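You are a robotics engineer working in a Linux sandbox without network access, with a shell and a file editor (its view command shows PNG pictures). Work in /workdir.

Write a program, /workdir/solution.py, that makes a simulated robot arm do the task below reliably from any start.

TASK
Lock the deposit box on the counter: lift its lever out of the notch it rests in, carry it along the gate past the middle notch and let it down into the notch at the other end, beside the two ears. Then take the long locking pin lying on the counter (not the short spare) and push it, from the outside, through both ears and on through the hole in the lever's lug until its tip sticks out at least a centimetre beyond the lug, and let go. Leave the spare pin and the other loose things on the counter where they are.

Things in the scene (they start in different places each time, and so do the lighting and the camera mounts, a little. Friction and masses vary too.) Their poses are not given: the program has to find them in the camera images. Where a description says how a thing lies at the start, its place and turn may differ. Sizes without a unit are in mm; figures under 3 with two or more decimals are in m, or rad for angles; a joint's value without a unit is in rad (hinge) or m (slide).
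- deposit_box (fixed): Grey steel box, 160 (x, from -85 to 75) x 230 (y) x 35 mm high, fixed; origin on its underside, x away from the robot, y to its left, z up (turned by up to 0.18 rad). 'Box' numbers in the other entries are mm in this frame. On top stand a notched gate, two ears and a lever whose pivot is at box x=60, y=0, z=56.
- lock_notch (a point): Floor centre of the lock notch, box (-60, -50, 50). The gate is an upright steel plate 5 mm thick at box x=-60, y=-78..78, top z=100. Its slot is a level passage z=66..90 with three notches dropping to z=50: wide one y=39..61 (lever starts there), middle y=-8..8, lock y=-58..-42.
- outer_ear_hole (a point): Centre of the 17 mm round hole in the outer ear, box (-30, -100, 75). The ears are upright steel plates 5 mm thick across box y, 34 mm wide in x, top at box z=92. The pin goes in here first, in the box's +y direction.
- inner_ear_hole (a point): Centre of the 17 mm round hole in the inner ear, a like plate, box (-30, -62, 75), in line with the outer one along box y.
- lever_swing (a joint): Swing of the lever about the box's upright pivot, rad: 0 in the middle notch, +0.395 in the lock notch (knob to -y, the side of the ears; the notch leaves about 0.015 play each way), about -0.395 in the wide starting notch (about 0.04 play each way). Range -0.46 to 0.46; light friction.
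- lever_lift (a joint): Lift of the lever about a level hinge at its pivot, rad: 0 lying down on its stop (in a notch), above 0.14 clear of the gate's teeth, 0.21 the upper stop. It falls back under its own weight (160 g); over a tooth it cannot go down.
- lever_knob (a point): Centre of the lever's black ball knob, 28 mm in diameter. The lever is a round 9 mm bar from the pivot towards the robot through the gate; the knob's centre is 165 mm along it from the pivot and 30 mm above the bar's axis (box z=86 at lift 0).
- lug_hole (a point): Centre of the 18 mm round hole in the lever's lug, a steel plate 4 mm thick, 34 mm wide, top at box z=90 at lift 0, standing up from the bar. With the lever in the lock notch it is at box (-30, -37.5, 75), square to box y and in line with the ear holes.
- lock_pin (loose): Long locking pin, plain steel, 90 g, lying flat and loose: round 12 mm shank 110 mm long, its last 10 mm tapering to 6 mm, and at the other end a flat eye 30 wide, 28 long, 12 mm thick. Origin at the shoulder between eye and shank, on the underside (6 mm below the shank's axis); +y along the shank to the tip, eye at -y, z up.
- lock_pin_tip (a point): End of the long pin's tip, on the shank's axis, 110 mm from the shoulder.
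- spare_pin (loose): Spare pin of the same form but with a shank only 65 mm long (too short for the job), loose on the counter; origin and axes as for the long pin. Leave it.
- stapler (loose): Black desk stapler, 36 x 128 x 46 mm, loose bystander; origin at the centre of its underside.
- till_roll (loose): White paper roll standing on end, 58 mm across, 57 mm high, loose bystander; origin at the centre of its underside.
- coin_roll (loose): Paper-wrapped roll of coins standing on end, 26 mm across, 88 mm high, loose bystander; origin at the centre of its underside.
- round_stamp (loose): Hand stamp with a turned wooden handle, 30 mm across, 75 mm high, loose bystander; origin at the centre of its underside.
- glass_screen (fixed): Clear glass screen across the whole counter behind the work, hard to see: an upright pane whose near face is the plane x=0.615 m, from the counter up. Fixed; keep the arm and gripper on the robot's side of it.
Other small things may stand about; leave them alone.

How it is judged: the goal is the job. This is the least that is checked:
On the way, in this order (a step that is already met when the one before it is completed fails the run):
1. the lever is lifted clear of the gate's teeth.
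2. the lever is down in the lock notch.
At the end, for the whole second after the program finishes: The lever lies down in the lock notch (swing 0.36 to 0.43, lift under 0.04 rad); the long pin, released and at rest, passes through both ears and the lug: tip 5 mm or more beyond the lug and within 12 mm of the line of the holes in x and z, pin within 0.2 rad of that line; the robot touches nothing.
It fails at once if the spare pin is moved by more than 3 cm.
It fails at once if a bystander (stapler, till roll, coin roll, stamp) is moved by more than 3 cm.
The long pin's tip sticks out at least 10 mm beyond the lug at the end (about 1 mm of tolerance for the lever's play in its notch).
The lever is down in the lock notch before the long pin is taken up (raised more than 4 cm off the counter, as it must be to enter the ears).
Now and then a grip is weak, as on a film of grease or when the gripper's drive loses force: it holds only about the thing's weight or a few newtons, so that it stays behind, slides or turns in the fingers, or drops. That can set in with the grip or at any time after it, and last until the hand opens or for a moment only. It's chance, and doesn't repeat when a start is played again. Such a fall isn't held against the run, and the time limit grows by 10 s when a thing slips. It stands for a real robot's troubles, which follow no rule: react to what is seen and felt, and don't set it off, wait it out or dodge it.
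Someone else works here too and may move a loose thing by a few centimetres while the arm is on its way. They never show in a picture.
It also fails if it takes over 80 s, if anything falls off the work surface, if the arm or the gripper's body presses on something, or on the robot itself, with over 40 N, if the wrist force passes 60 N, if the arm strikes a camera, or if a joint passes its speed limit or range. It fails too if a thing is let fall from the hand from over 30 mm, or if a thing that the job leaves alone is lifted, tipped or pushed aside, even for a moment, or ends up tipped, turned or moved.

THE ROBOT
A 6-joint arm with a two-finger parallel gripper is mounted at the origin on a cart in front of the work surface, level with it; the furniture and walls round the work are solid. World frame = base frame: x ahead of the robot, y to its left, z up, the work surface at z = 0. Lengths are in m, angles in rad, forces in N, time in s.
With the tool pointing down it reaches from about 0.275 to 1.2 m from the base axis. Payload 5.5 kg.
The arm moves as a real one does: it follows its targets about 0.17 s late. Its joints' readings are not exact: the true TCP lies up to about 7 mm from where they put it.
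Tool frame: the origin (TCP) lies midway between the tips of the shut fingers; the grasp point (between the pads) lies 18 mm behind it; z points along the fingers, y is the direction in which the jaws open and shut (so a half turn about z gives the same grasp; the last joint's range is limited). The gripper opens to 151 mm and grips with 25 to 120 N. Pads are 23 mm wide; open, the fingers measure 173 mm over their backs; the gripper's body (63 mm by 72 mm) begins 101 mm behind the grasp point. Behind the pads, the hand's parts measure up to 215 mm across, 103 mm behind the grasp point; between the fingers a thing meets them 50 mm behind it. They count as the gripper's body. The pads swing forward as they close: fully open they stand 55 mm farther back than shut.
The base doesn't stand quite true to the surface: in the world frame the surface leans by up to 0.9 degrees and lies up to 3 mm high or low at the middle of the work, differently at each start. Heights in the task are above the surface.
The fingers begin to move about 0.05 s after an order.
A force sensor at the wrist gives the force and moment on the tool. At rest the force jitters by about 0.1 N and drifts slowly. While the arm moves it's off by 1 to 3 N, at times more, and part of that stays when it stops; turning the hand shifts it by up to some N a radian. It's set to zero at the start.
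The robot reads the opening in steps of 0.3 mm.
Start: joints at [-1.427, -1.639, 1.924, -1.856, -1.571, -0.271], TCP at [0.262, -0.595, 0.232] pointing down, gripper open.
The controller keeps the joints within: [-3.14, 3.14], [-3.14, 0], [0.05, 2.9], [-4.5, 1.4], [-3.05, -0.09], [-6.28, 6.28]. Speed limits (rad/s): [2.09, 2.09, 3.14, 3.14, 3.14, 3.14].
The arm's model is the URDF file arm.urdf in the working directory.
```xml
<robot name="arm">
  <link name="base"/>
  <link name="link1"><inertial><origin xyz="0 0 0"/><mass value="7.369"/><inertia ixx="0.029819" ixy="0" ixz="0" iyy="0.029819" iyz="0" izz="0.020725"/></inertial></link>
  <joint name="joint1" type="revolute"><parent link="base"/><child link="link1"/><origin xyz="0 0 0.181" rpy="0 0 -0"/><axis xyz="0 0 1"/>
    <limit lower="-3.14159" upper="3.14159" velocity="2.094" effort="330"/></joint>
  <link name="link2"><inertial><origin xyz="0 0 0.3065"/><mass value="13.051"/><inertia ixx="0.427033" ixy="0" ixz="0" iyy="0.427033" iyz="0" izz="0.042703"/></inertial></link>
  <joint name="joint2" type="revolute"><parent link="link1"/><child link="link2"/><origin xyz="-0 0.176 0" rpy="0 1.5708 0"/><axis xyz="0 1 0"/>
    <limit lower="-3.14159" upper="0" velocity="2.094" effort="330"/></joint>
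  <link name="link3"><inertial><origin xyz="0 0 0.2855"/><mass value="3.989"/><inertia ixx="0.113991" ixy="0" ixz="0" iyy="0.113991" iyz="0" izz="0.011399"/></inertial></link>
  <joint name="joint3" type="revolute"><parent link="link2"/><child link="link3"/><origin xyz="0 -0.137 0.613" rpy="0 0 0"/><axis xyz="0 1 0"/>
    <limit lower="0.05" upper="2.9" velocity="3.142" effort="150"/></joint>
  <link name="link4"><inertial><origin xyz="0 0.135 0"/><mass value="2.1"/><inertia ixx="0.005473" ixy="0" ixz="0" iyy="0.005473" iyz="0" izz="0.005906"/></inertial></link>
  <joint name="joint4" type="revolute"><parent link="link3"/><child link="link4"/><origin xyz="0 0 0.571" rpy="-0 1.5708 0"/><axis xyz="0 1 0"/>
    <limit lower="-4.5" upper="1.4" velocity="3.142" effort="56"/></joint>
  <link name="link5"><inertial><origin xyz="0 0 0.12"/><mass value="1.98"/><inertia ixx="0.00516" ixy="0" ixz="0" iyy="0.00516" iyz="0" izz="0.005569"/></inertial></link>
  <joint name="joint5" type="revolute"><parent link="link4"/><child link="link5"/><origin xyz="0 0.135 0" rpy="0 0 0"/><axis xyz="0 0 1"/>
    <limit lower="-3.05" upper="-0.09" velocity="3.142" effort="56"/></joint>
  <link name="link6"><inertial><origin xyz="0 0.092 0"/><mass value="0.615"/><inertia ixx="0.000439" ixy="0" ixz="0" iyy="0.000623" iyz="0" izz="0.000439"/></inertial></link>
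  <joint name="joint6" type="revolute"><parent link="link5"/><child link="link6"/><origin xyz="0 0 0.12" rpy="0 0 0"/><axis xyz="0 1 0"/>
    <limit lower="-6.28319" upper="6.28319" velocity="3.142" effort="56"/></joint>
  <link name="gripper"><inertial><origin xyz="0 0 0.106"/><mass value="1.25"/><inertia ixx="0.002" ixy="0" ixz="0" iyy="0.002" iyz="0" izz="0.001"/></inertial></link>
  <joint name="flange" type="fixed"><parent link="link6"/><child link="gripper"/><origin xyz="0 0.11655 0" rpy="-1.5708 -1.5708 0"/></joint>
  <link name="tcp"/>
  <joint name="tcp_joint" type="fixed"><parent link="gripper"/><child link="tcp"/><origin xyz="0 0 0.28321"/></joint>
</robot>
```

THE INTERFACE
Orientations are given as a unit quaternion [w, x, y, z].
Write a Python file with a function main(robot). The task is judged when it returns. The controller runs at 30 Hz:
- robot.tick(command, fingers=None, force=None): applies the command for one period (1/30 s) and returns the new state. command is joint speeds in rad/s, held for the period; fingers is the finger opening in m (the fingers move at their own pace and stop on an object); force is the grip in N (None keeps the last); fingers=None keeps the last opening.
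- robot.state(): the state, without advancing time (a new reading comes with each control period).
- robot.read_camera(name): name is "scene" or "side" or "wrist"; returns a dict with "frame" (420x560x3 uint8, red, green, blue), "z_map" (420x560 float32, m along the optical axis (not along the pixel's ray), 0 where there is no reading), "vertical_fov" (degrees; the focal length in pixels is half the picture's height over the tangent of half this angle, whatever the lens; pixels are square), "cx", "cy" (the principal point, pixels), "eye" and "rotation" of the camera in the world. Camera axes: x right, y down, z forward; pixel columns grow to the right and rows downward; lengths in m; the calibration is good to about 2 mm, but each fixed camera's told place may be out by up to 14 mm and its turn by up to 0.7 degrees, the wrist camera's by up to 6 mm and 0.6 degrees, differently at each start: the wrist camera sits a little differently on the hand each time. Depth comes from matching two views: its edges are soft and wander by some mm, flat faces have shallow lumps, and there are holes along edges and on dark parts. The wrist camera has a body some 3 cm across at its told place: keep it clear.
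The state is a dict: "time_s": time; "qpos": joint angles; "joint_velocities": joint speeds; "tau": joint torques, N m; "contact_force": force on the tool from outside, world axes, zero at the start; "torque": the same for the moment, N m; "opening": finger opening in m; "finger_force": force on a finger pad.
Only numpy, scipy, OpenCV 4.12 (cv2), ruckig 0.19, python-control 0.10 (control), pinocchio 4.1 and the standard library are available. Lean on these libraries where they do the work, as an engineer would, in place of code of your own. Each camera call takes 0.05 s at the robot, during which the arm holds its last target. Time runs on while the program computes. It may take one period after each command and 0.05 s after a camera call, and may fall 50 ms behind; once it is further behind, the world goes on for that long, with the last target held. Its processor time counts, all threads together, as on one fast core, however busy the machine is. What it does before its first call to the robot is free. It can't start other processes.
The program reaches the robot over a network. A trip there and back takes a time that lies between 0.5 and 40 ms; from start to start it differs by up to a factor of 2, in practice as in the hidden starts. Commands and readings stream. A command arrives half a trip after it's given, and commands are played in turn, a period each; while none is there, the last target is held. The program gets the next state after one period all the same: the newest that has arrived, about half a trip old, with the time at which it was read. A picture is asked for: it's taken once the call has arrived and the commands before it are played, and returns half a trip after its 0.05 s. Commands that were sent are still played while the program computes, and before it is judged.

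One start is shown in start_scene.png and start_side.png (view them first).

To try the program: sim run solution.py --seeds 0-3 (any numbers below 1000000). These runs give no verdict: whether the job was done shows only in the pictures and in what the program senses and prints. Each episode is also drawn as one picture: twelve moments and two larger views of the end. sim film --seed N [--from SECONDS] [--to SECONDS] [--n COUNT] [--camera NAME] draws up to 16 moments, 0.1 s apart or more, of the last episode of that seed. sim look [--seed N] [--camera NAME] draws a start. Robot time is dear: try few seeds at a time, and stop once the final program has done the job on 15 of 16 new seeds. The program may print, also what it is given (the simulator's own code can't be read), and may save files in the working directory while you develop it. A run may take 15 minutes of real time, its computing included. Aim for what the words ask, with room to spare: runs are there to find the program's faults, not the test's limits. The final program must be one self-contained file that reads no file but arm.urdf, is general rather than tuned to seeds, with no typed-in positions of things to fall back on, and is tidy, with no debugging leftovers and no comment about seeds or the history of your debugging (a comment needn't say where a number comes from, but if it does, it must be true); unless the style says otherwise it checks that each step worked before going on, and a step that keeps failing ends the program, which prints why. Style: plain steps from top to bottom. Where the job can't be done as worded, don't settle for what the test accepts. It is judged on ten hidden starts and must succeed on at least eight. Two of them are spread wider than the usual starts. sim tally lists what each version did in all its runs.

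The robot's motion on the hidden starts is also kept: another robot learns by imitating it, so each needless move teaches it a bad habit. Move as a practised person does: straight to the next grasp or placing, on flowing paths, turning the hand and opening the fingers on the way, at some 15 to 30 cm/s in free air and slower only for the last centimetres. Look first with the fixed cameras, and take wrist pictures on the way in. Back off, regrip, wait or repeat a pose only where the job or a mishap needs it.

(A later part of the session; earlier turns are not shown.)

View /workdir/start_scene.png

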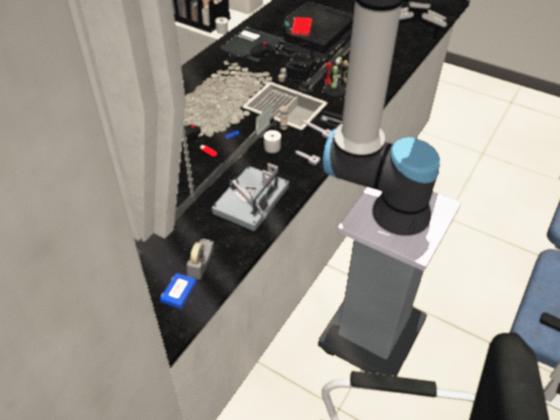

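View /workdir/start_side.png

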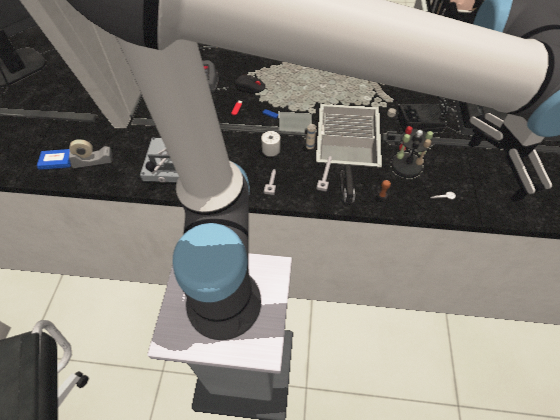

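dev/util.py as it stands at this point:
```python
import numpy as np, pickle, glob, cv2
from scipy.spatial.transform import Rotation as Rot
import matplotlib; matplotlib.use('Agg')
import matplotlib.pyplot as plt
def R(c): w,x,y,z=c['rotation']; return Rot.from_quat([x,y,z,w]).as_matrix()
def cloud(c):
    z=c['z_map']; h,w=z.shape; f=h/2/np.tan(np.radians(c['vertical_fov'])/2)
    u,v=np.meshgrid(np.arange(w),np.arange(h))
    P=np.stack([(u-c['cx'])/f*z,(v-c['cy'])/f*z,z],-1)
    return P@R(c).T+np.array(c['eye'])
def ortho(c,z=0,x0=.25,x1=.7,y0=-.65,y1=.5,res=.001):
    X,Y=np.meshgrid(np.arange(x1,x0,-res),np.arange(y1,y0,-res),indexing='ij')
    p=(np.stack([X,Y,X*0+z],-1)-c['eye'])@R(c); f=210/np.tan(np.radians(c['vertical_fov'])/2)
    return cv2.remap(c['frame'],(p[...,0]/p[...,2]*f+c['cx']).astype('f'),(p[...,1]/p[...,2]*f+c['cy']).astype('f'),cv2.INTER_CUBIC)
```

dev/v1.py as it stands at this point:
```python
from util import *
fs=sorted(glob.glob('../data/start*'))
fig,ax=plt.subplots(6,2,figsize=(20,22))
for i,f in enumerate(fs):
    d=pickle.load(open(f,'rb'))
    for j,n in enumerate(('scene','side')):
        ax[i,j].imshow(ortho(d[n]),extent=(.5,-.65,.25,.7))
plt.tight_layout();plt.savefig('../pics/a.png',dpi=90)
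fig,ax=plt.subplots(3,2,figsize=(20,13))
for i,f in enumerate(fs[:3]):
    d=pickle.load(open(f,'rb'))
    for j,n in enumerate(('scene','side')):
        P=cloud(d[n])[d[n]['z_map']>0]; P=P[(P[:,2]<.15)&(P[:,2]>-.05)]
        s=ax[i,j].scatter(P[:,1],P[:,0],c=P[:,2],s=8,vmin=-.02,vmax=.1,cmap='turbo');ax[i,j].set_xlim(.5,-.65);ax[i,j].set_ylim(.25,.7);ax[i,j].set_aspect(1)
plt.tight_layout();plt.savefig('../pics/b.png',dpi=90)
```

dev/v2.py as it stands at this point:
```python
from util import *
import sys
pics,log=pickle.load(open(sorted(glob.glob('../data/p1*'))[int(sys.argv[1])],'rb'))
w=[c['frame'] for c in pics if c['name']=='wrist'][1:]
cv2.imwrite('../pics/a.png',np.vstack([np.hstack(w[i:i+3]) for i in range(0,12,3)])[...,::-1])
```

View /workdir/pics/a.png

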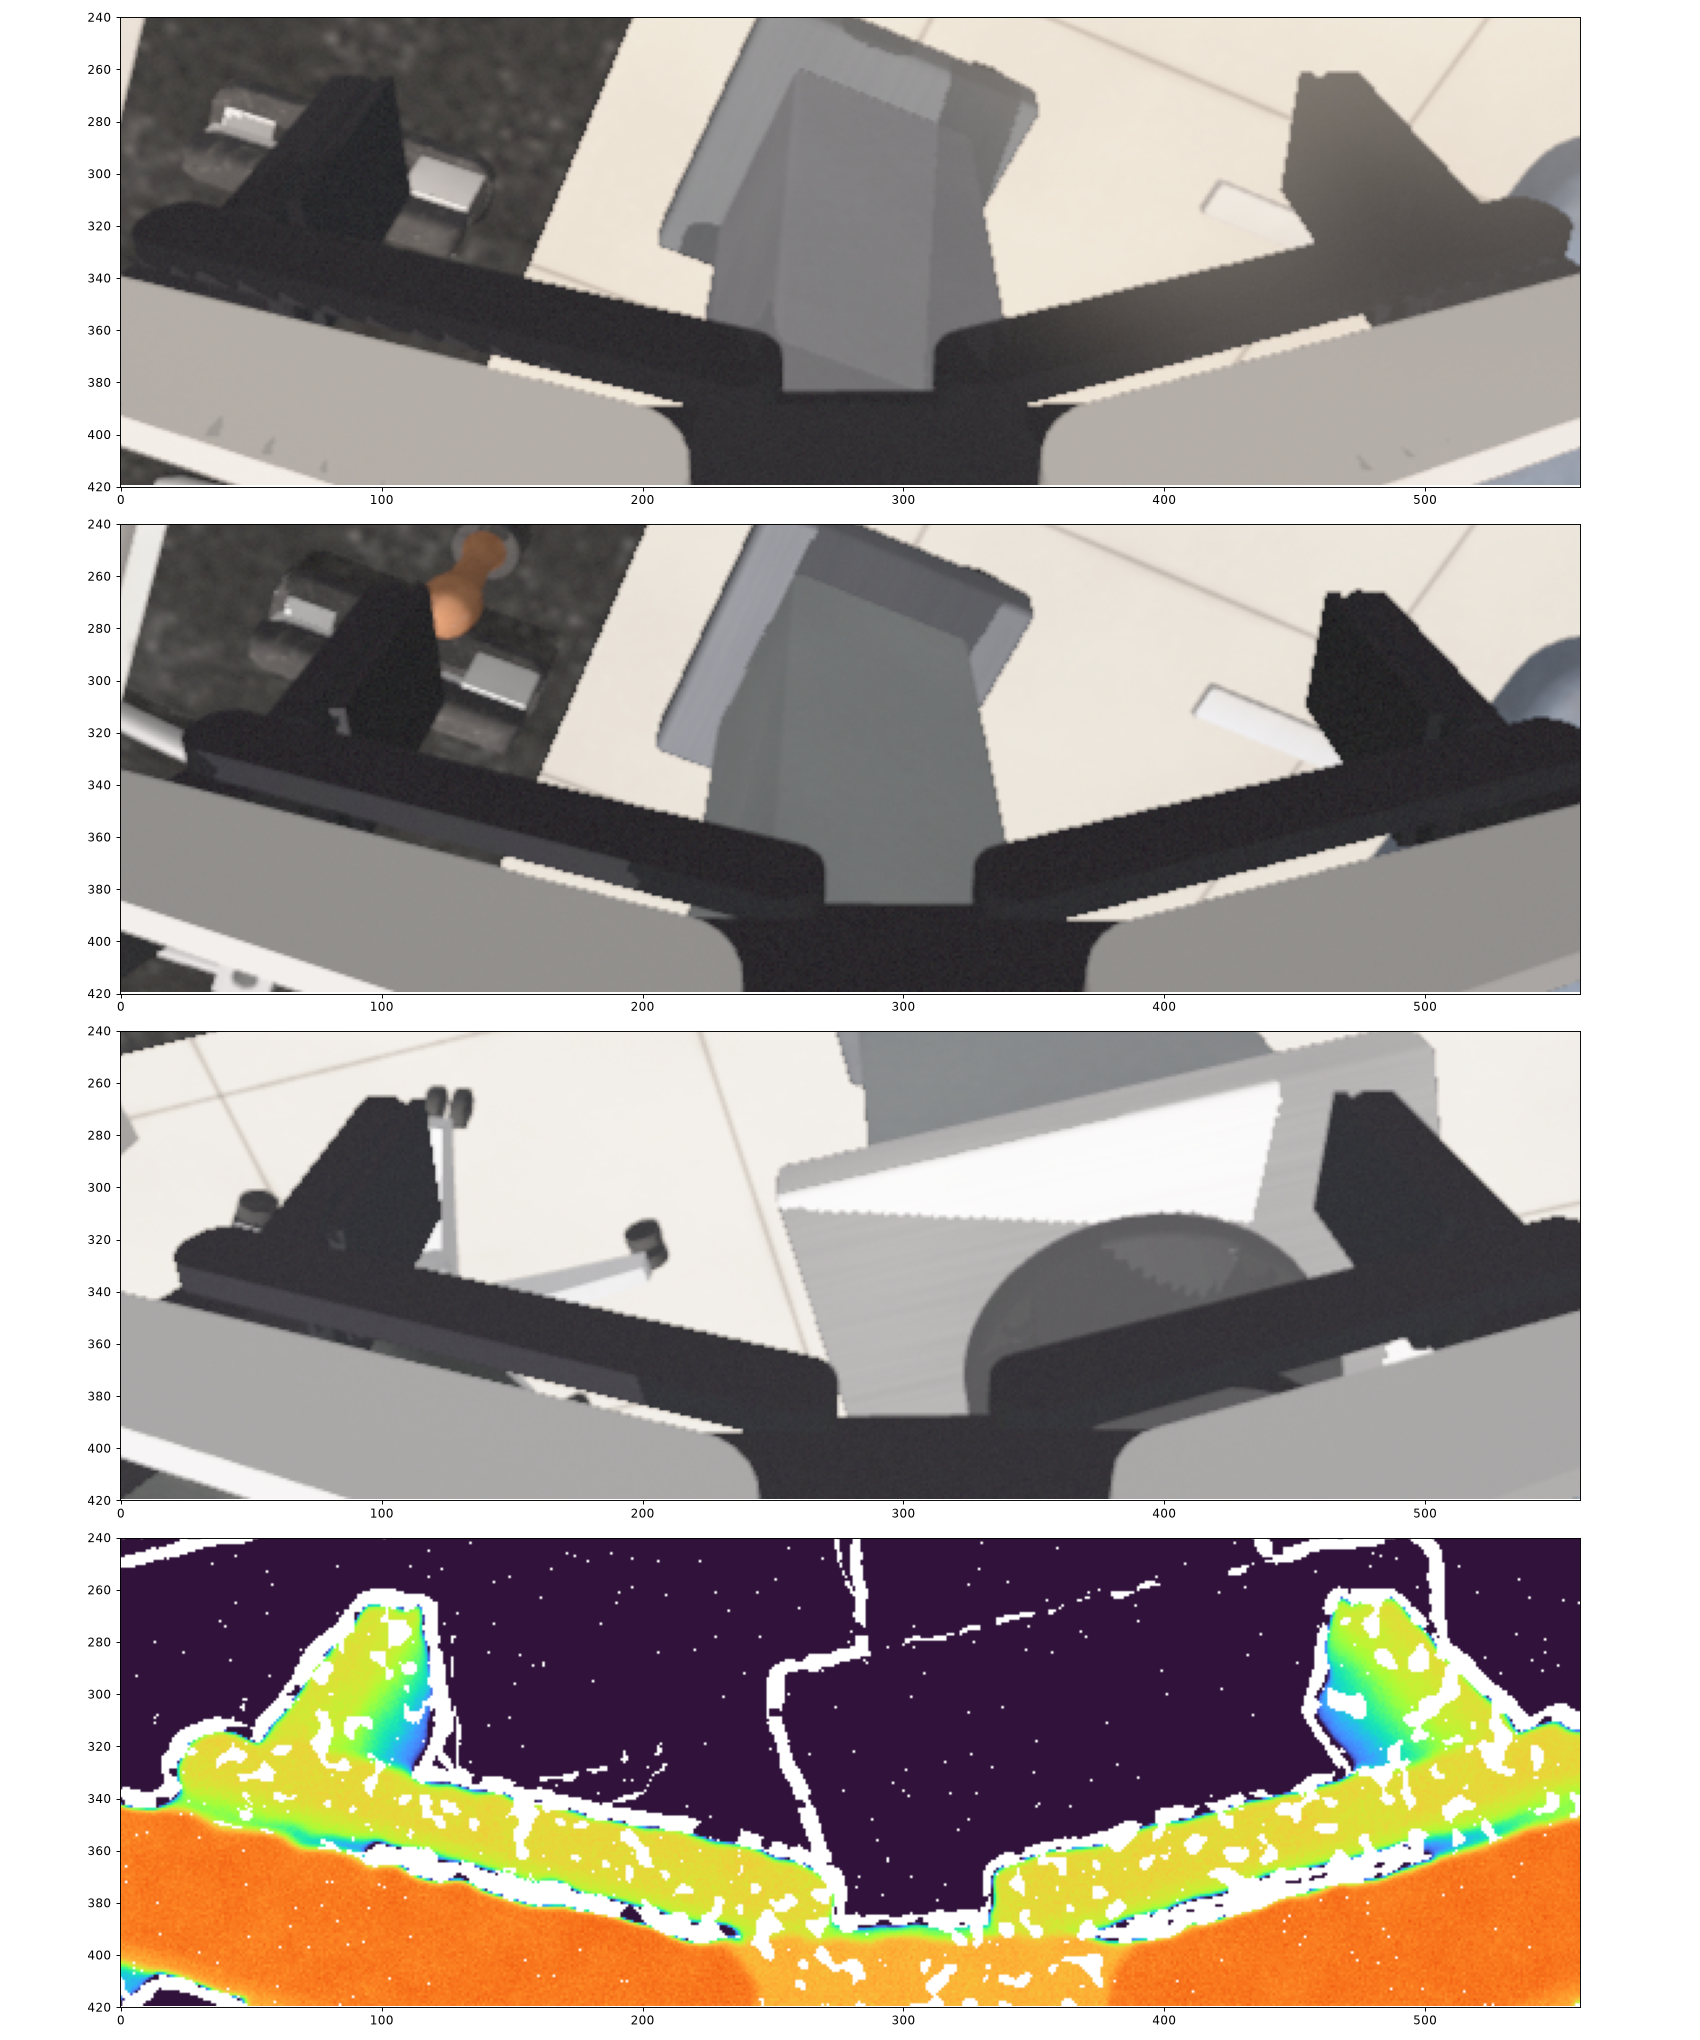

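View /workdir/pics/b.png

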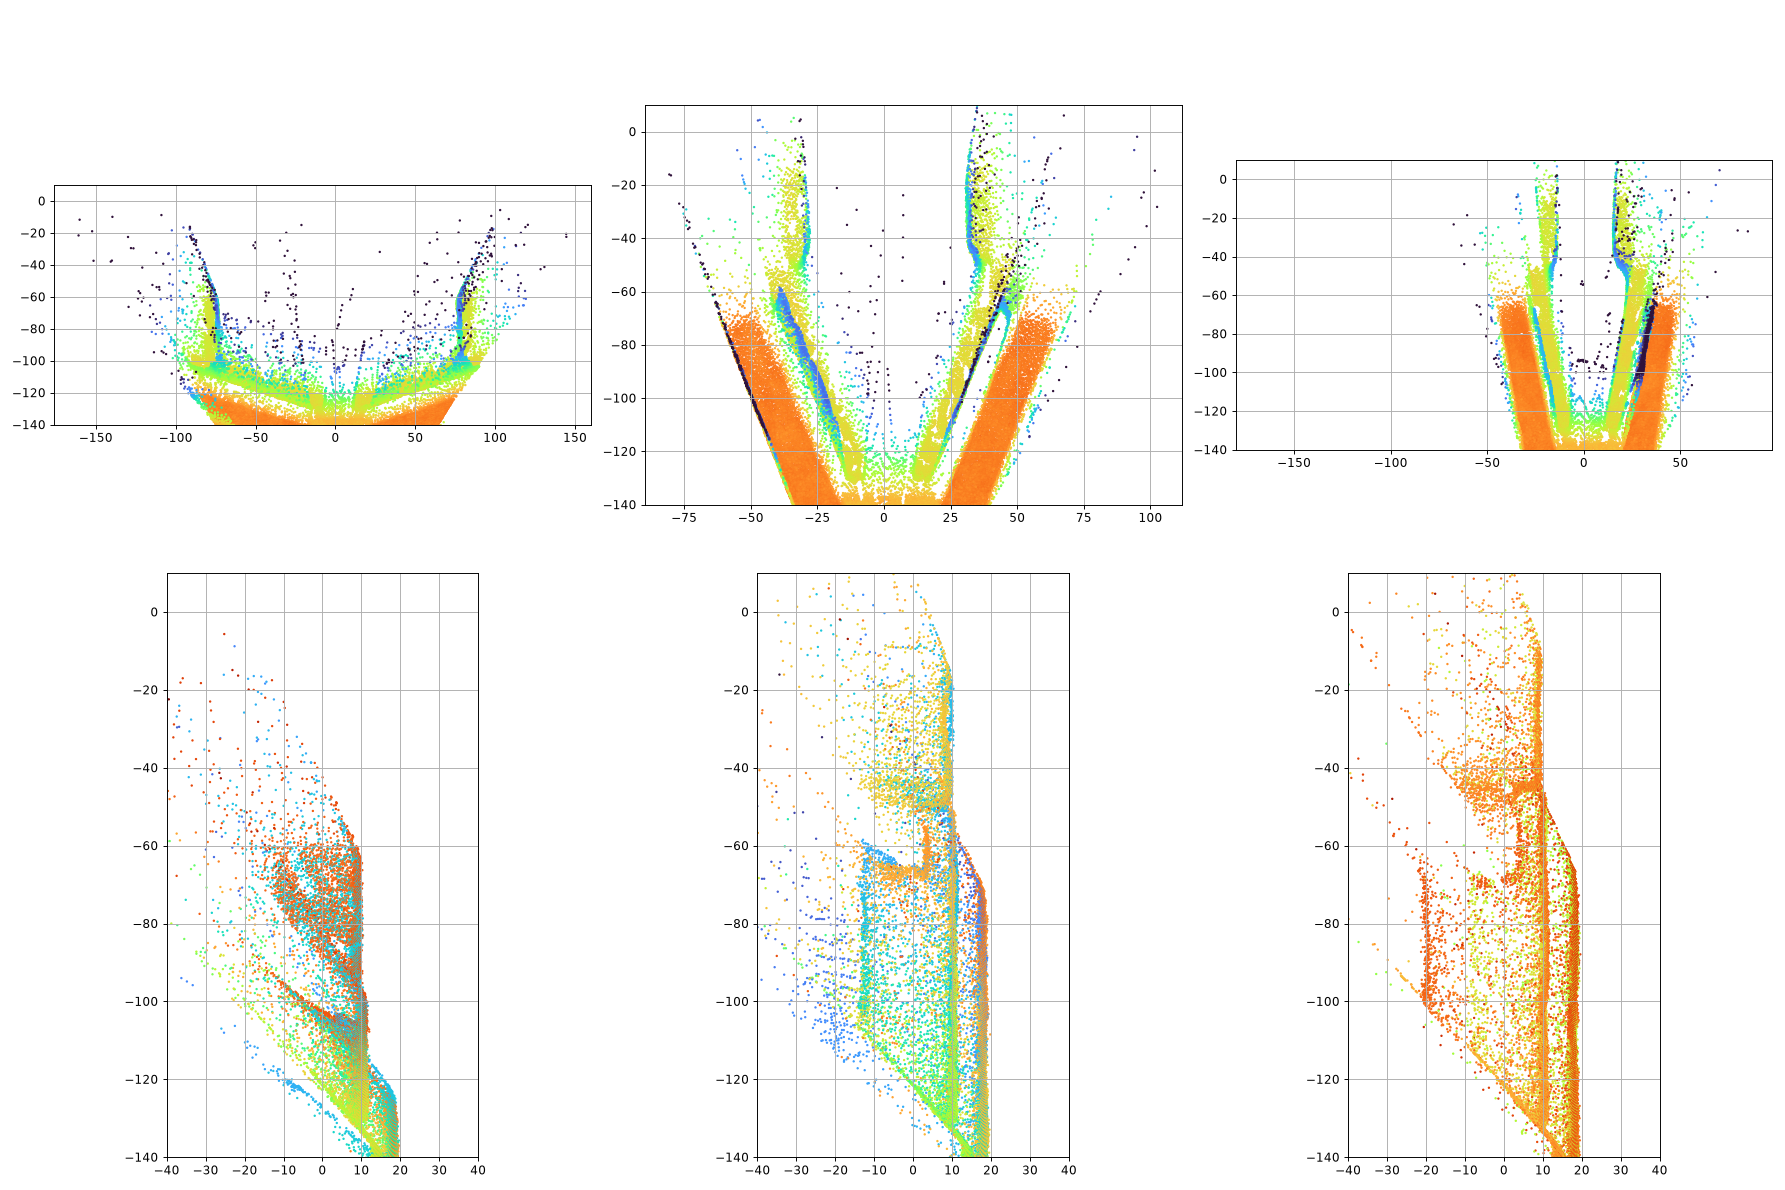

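```bash
cd /workdir; sed -i '/print/d;/for n in ("scene","side","wrist"):$/d' dev/cap.py; cat dev/cap.py; sim run dev/cap.py --seeds 6-29 | tail -1; cd dev; cat > v5.py <<'E'
from util import *
fs=sorted(glob.glob('../data/start*'))[6:]
im=[]
for f in fs:
    d=pickle.load(open(f,'rb'))
    a=ortho(d['side'],x0=.28,x1=.65,y0=-.45,y1=.42,res=.0015); b=ortho(d['scene'],z=.03,x0=.28,x1=.65,y0=-.45,y1=.42,res=.0015)
    a[:,:220]=b[:,:220]; a[:2]=255; im.append(a)
cv2.imwrite('../pics/a.png',np.vstack([np.hstack(im[i:i+3]) for i in range(0,24,3)])[...,::-1])
im=[pickle.load(open(f,'rb'))['wrist']['frame'][240:] for f in fs]
cv2.imwrite('../pics/b.png',np.vstack([np.hstack(im[i:i+3]) for i in range(0,24,3)])[...,::-1])
E
python3 v5.py
```

View /workdir/pics/a.png

View /workdir/pics/b.png

```text
import numpy as np, pickle, time, os
def main(robot):
    d={n:robot.read_camera(n) for n in ("scene","side","wrist")}
    d['state']=robot.state()
    n=len([f for f in os.listdir('/workdir/data') if f.startswith('start')])
    pickle.dump(d,open(f'/workdir/data/start_{time.time_ns()}.pkl','wb'))
24 run
```

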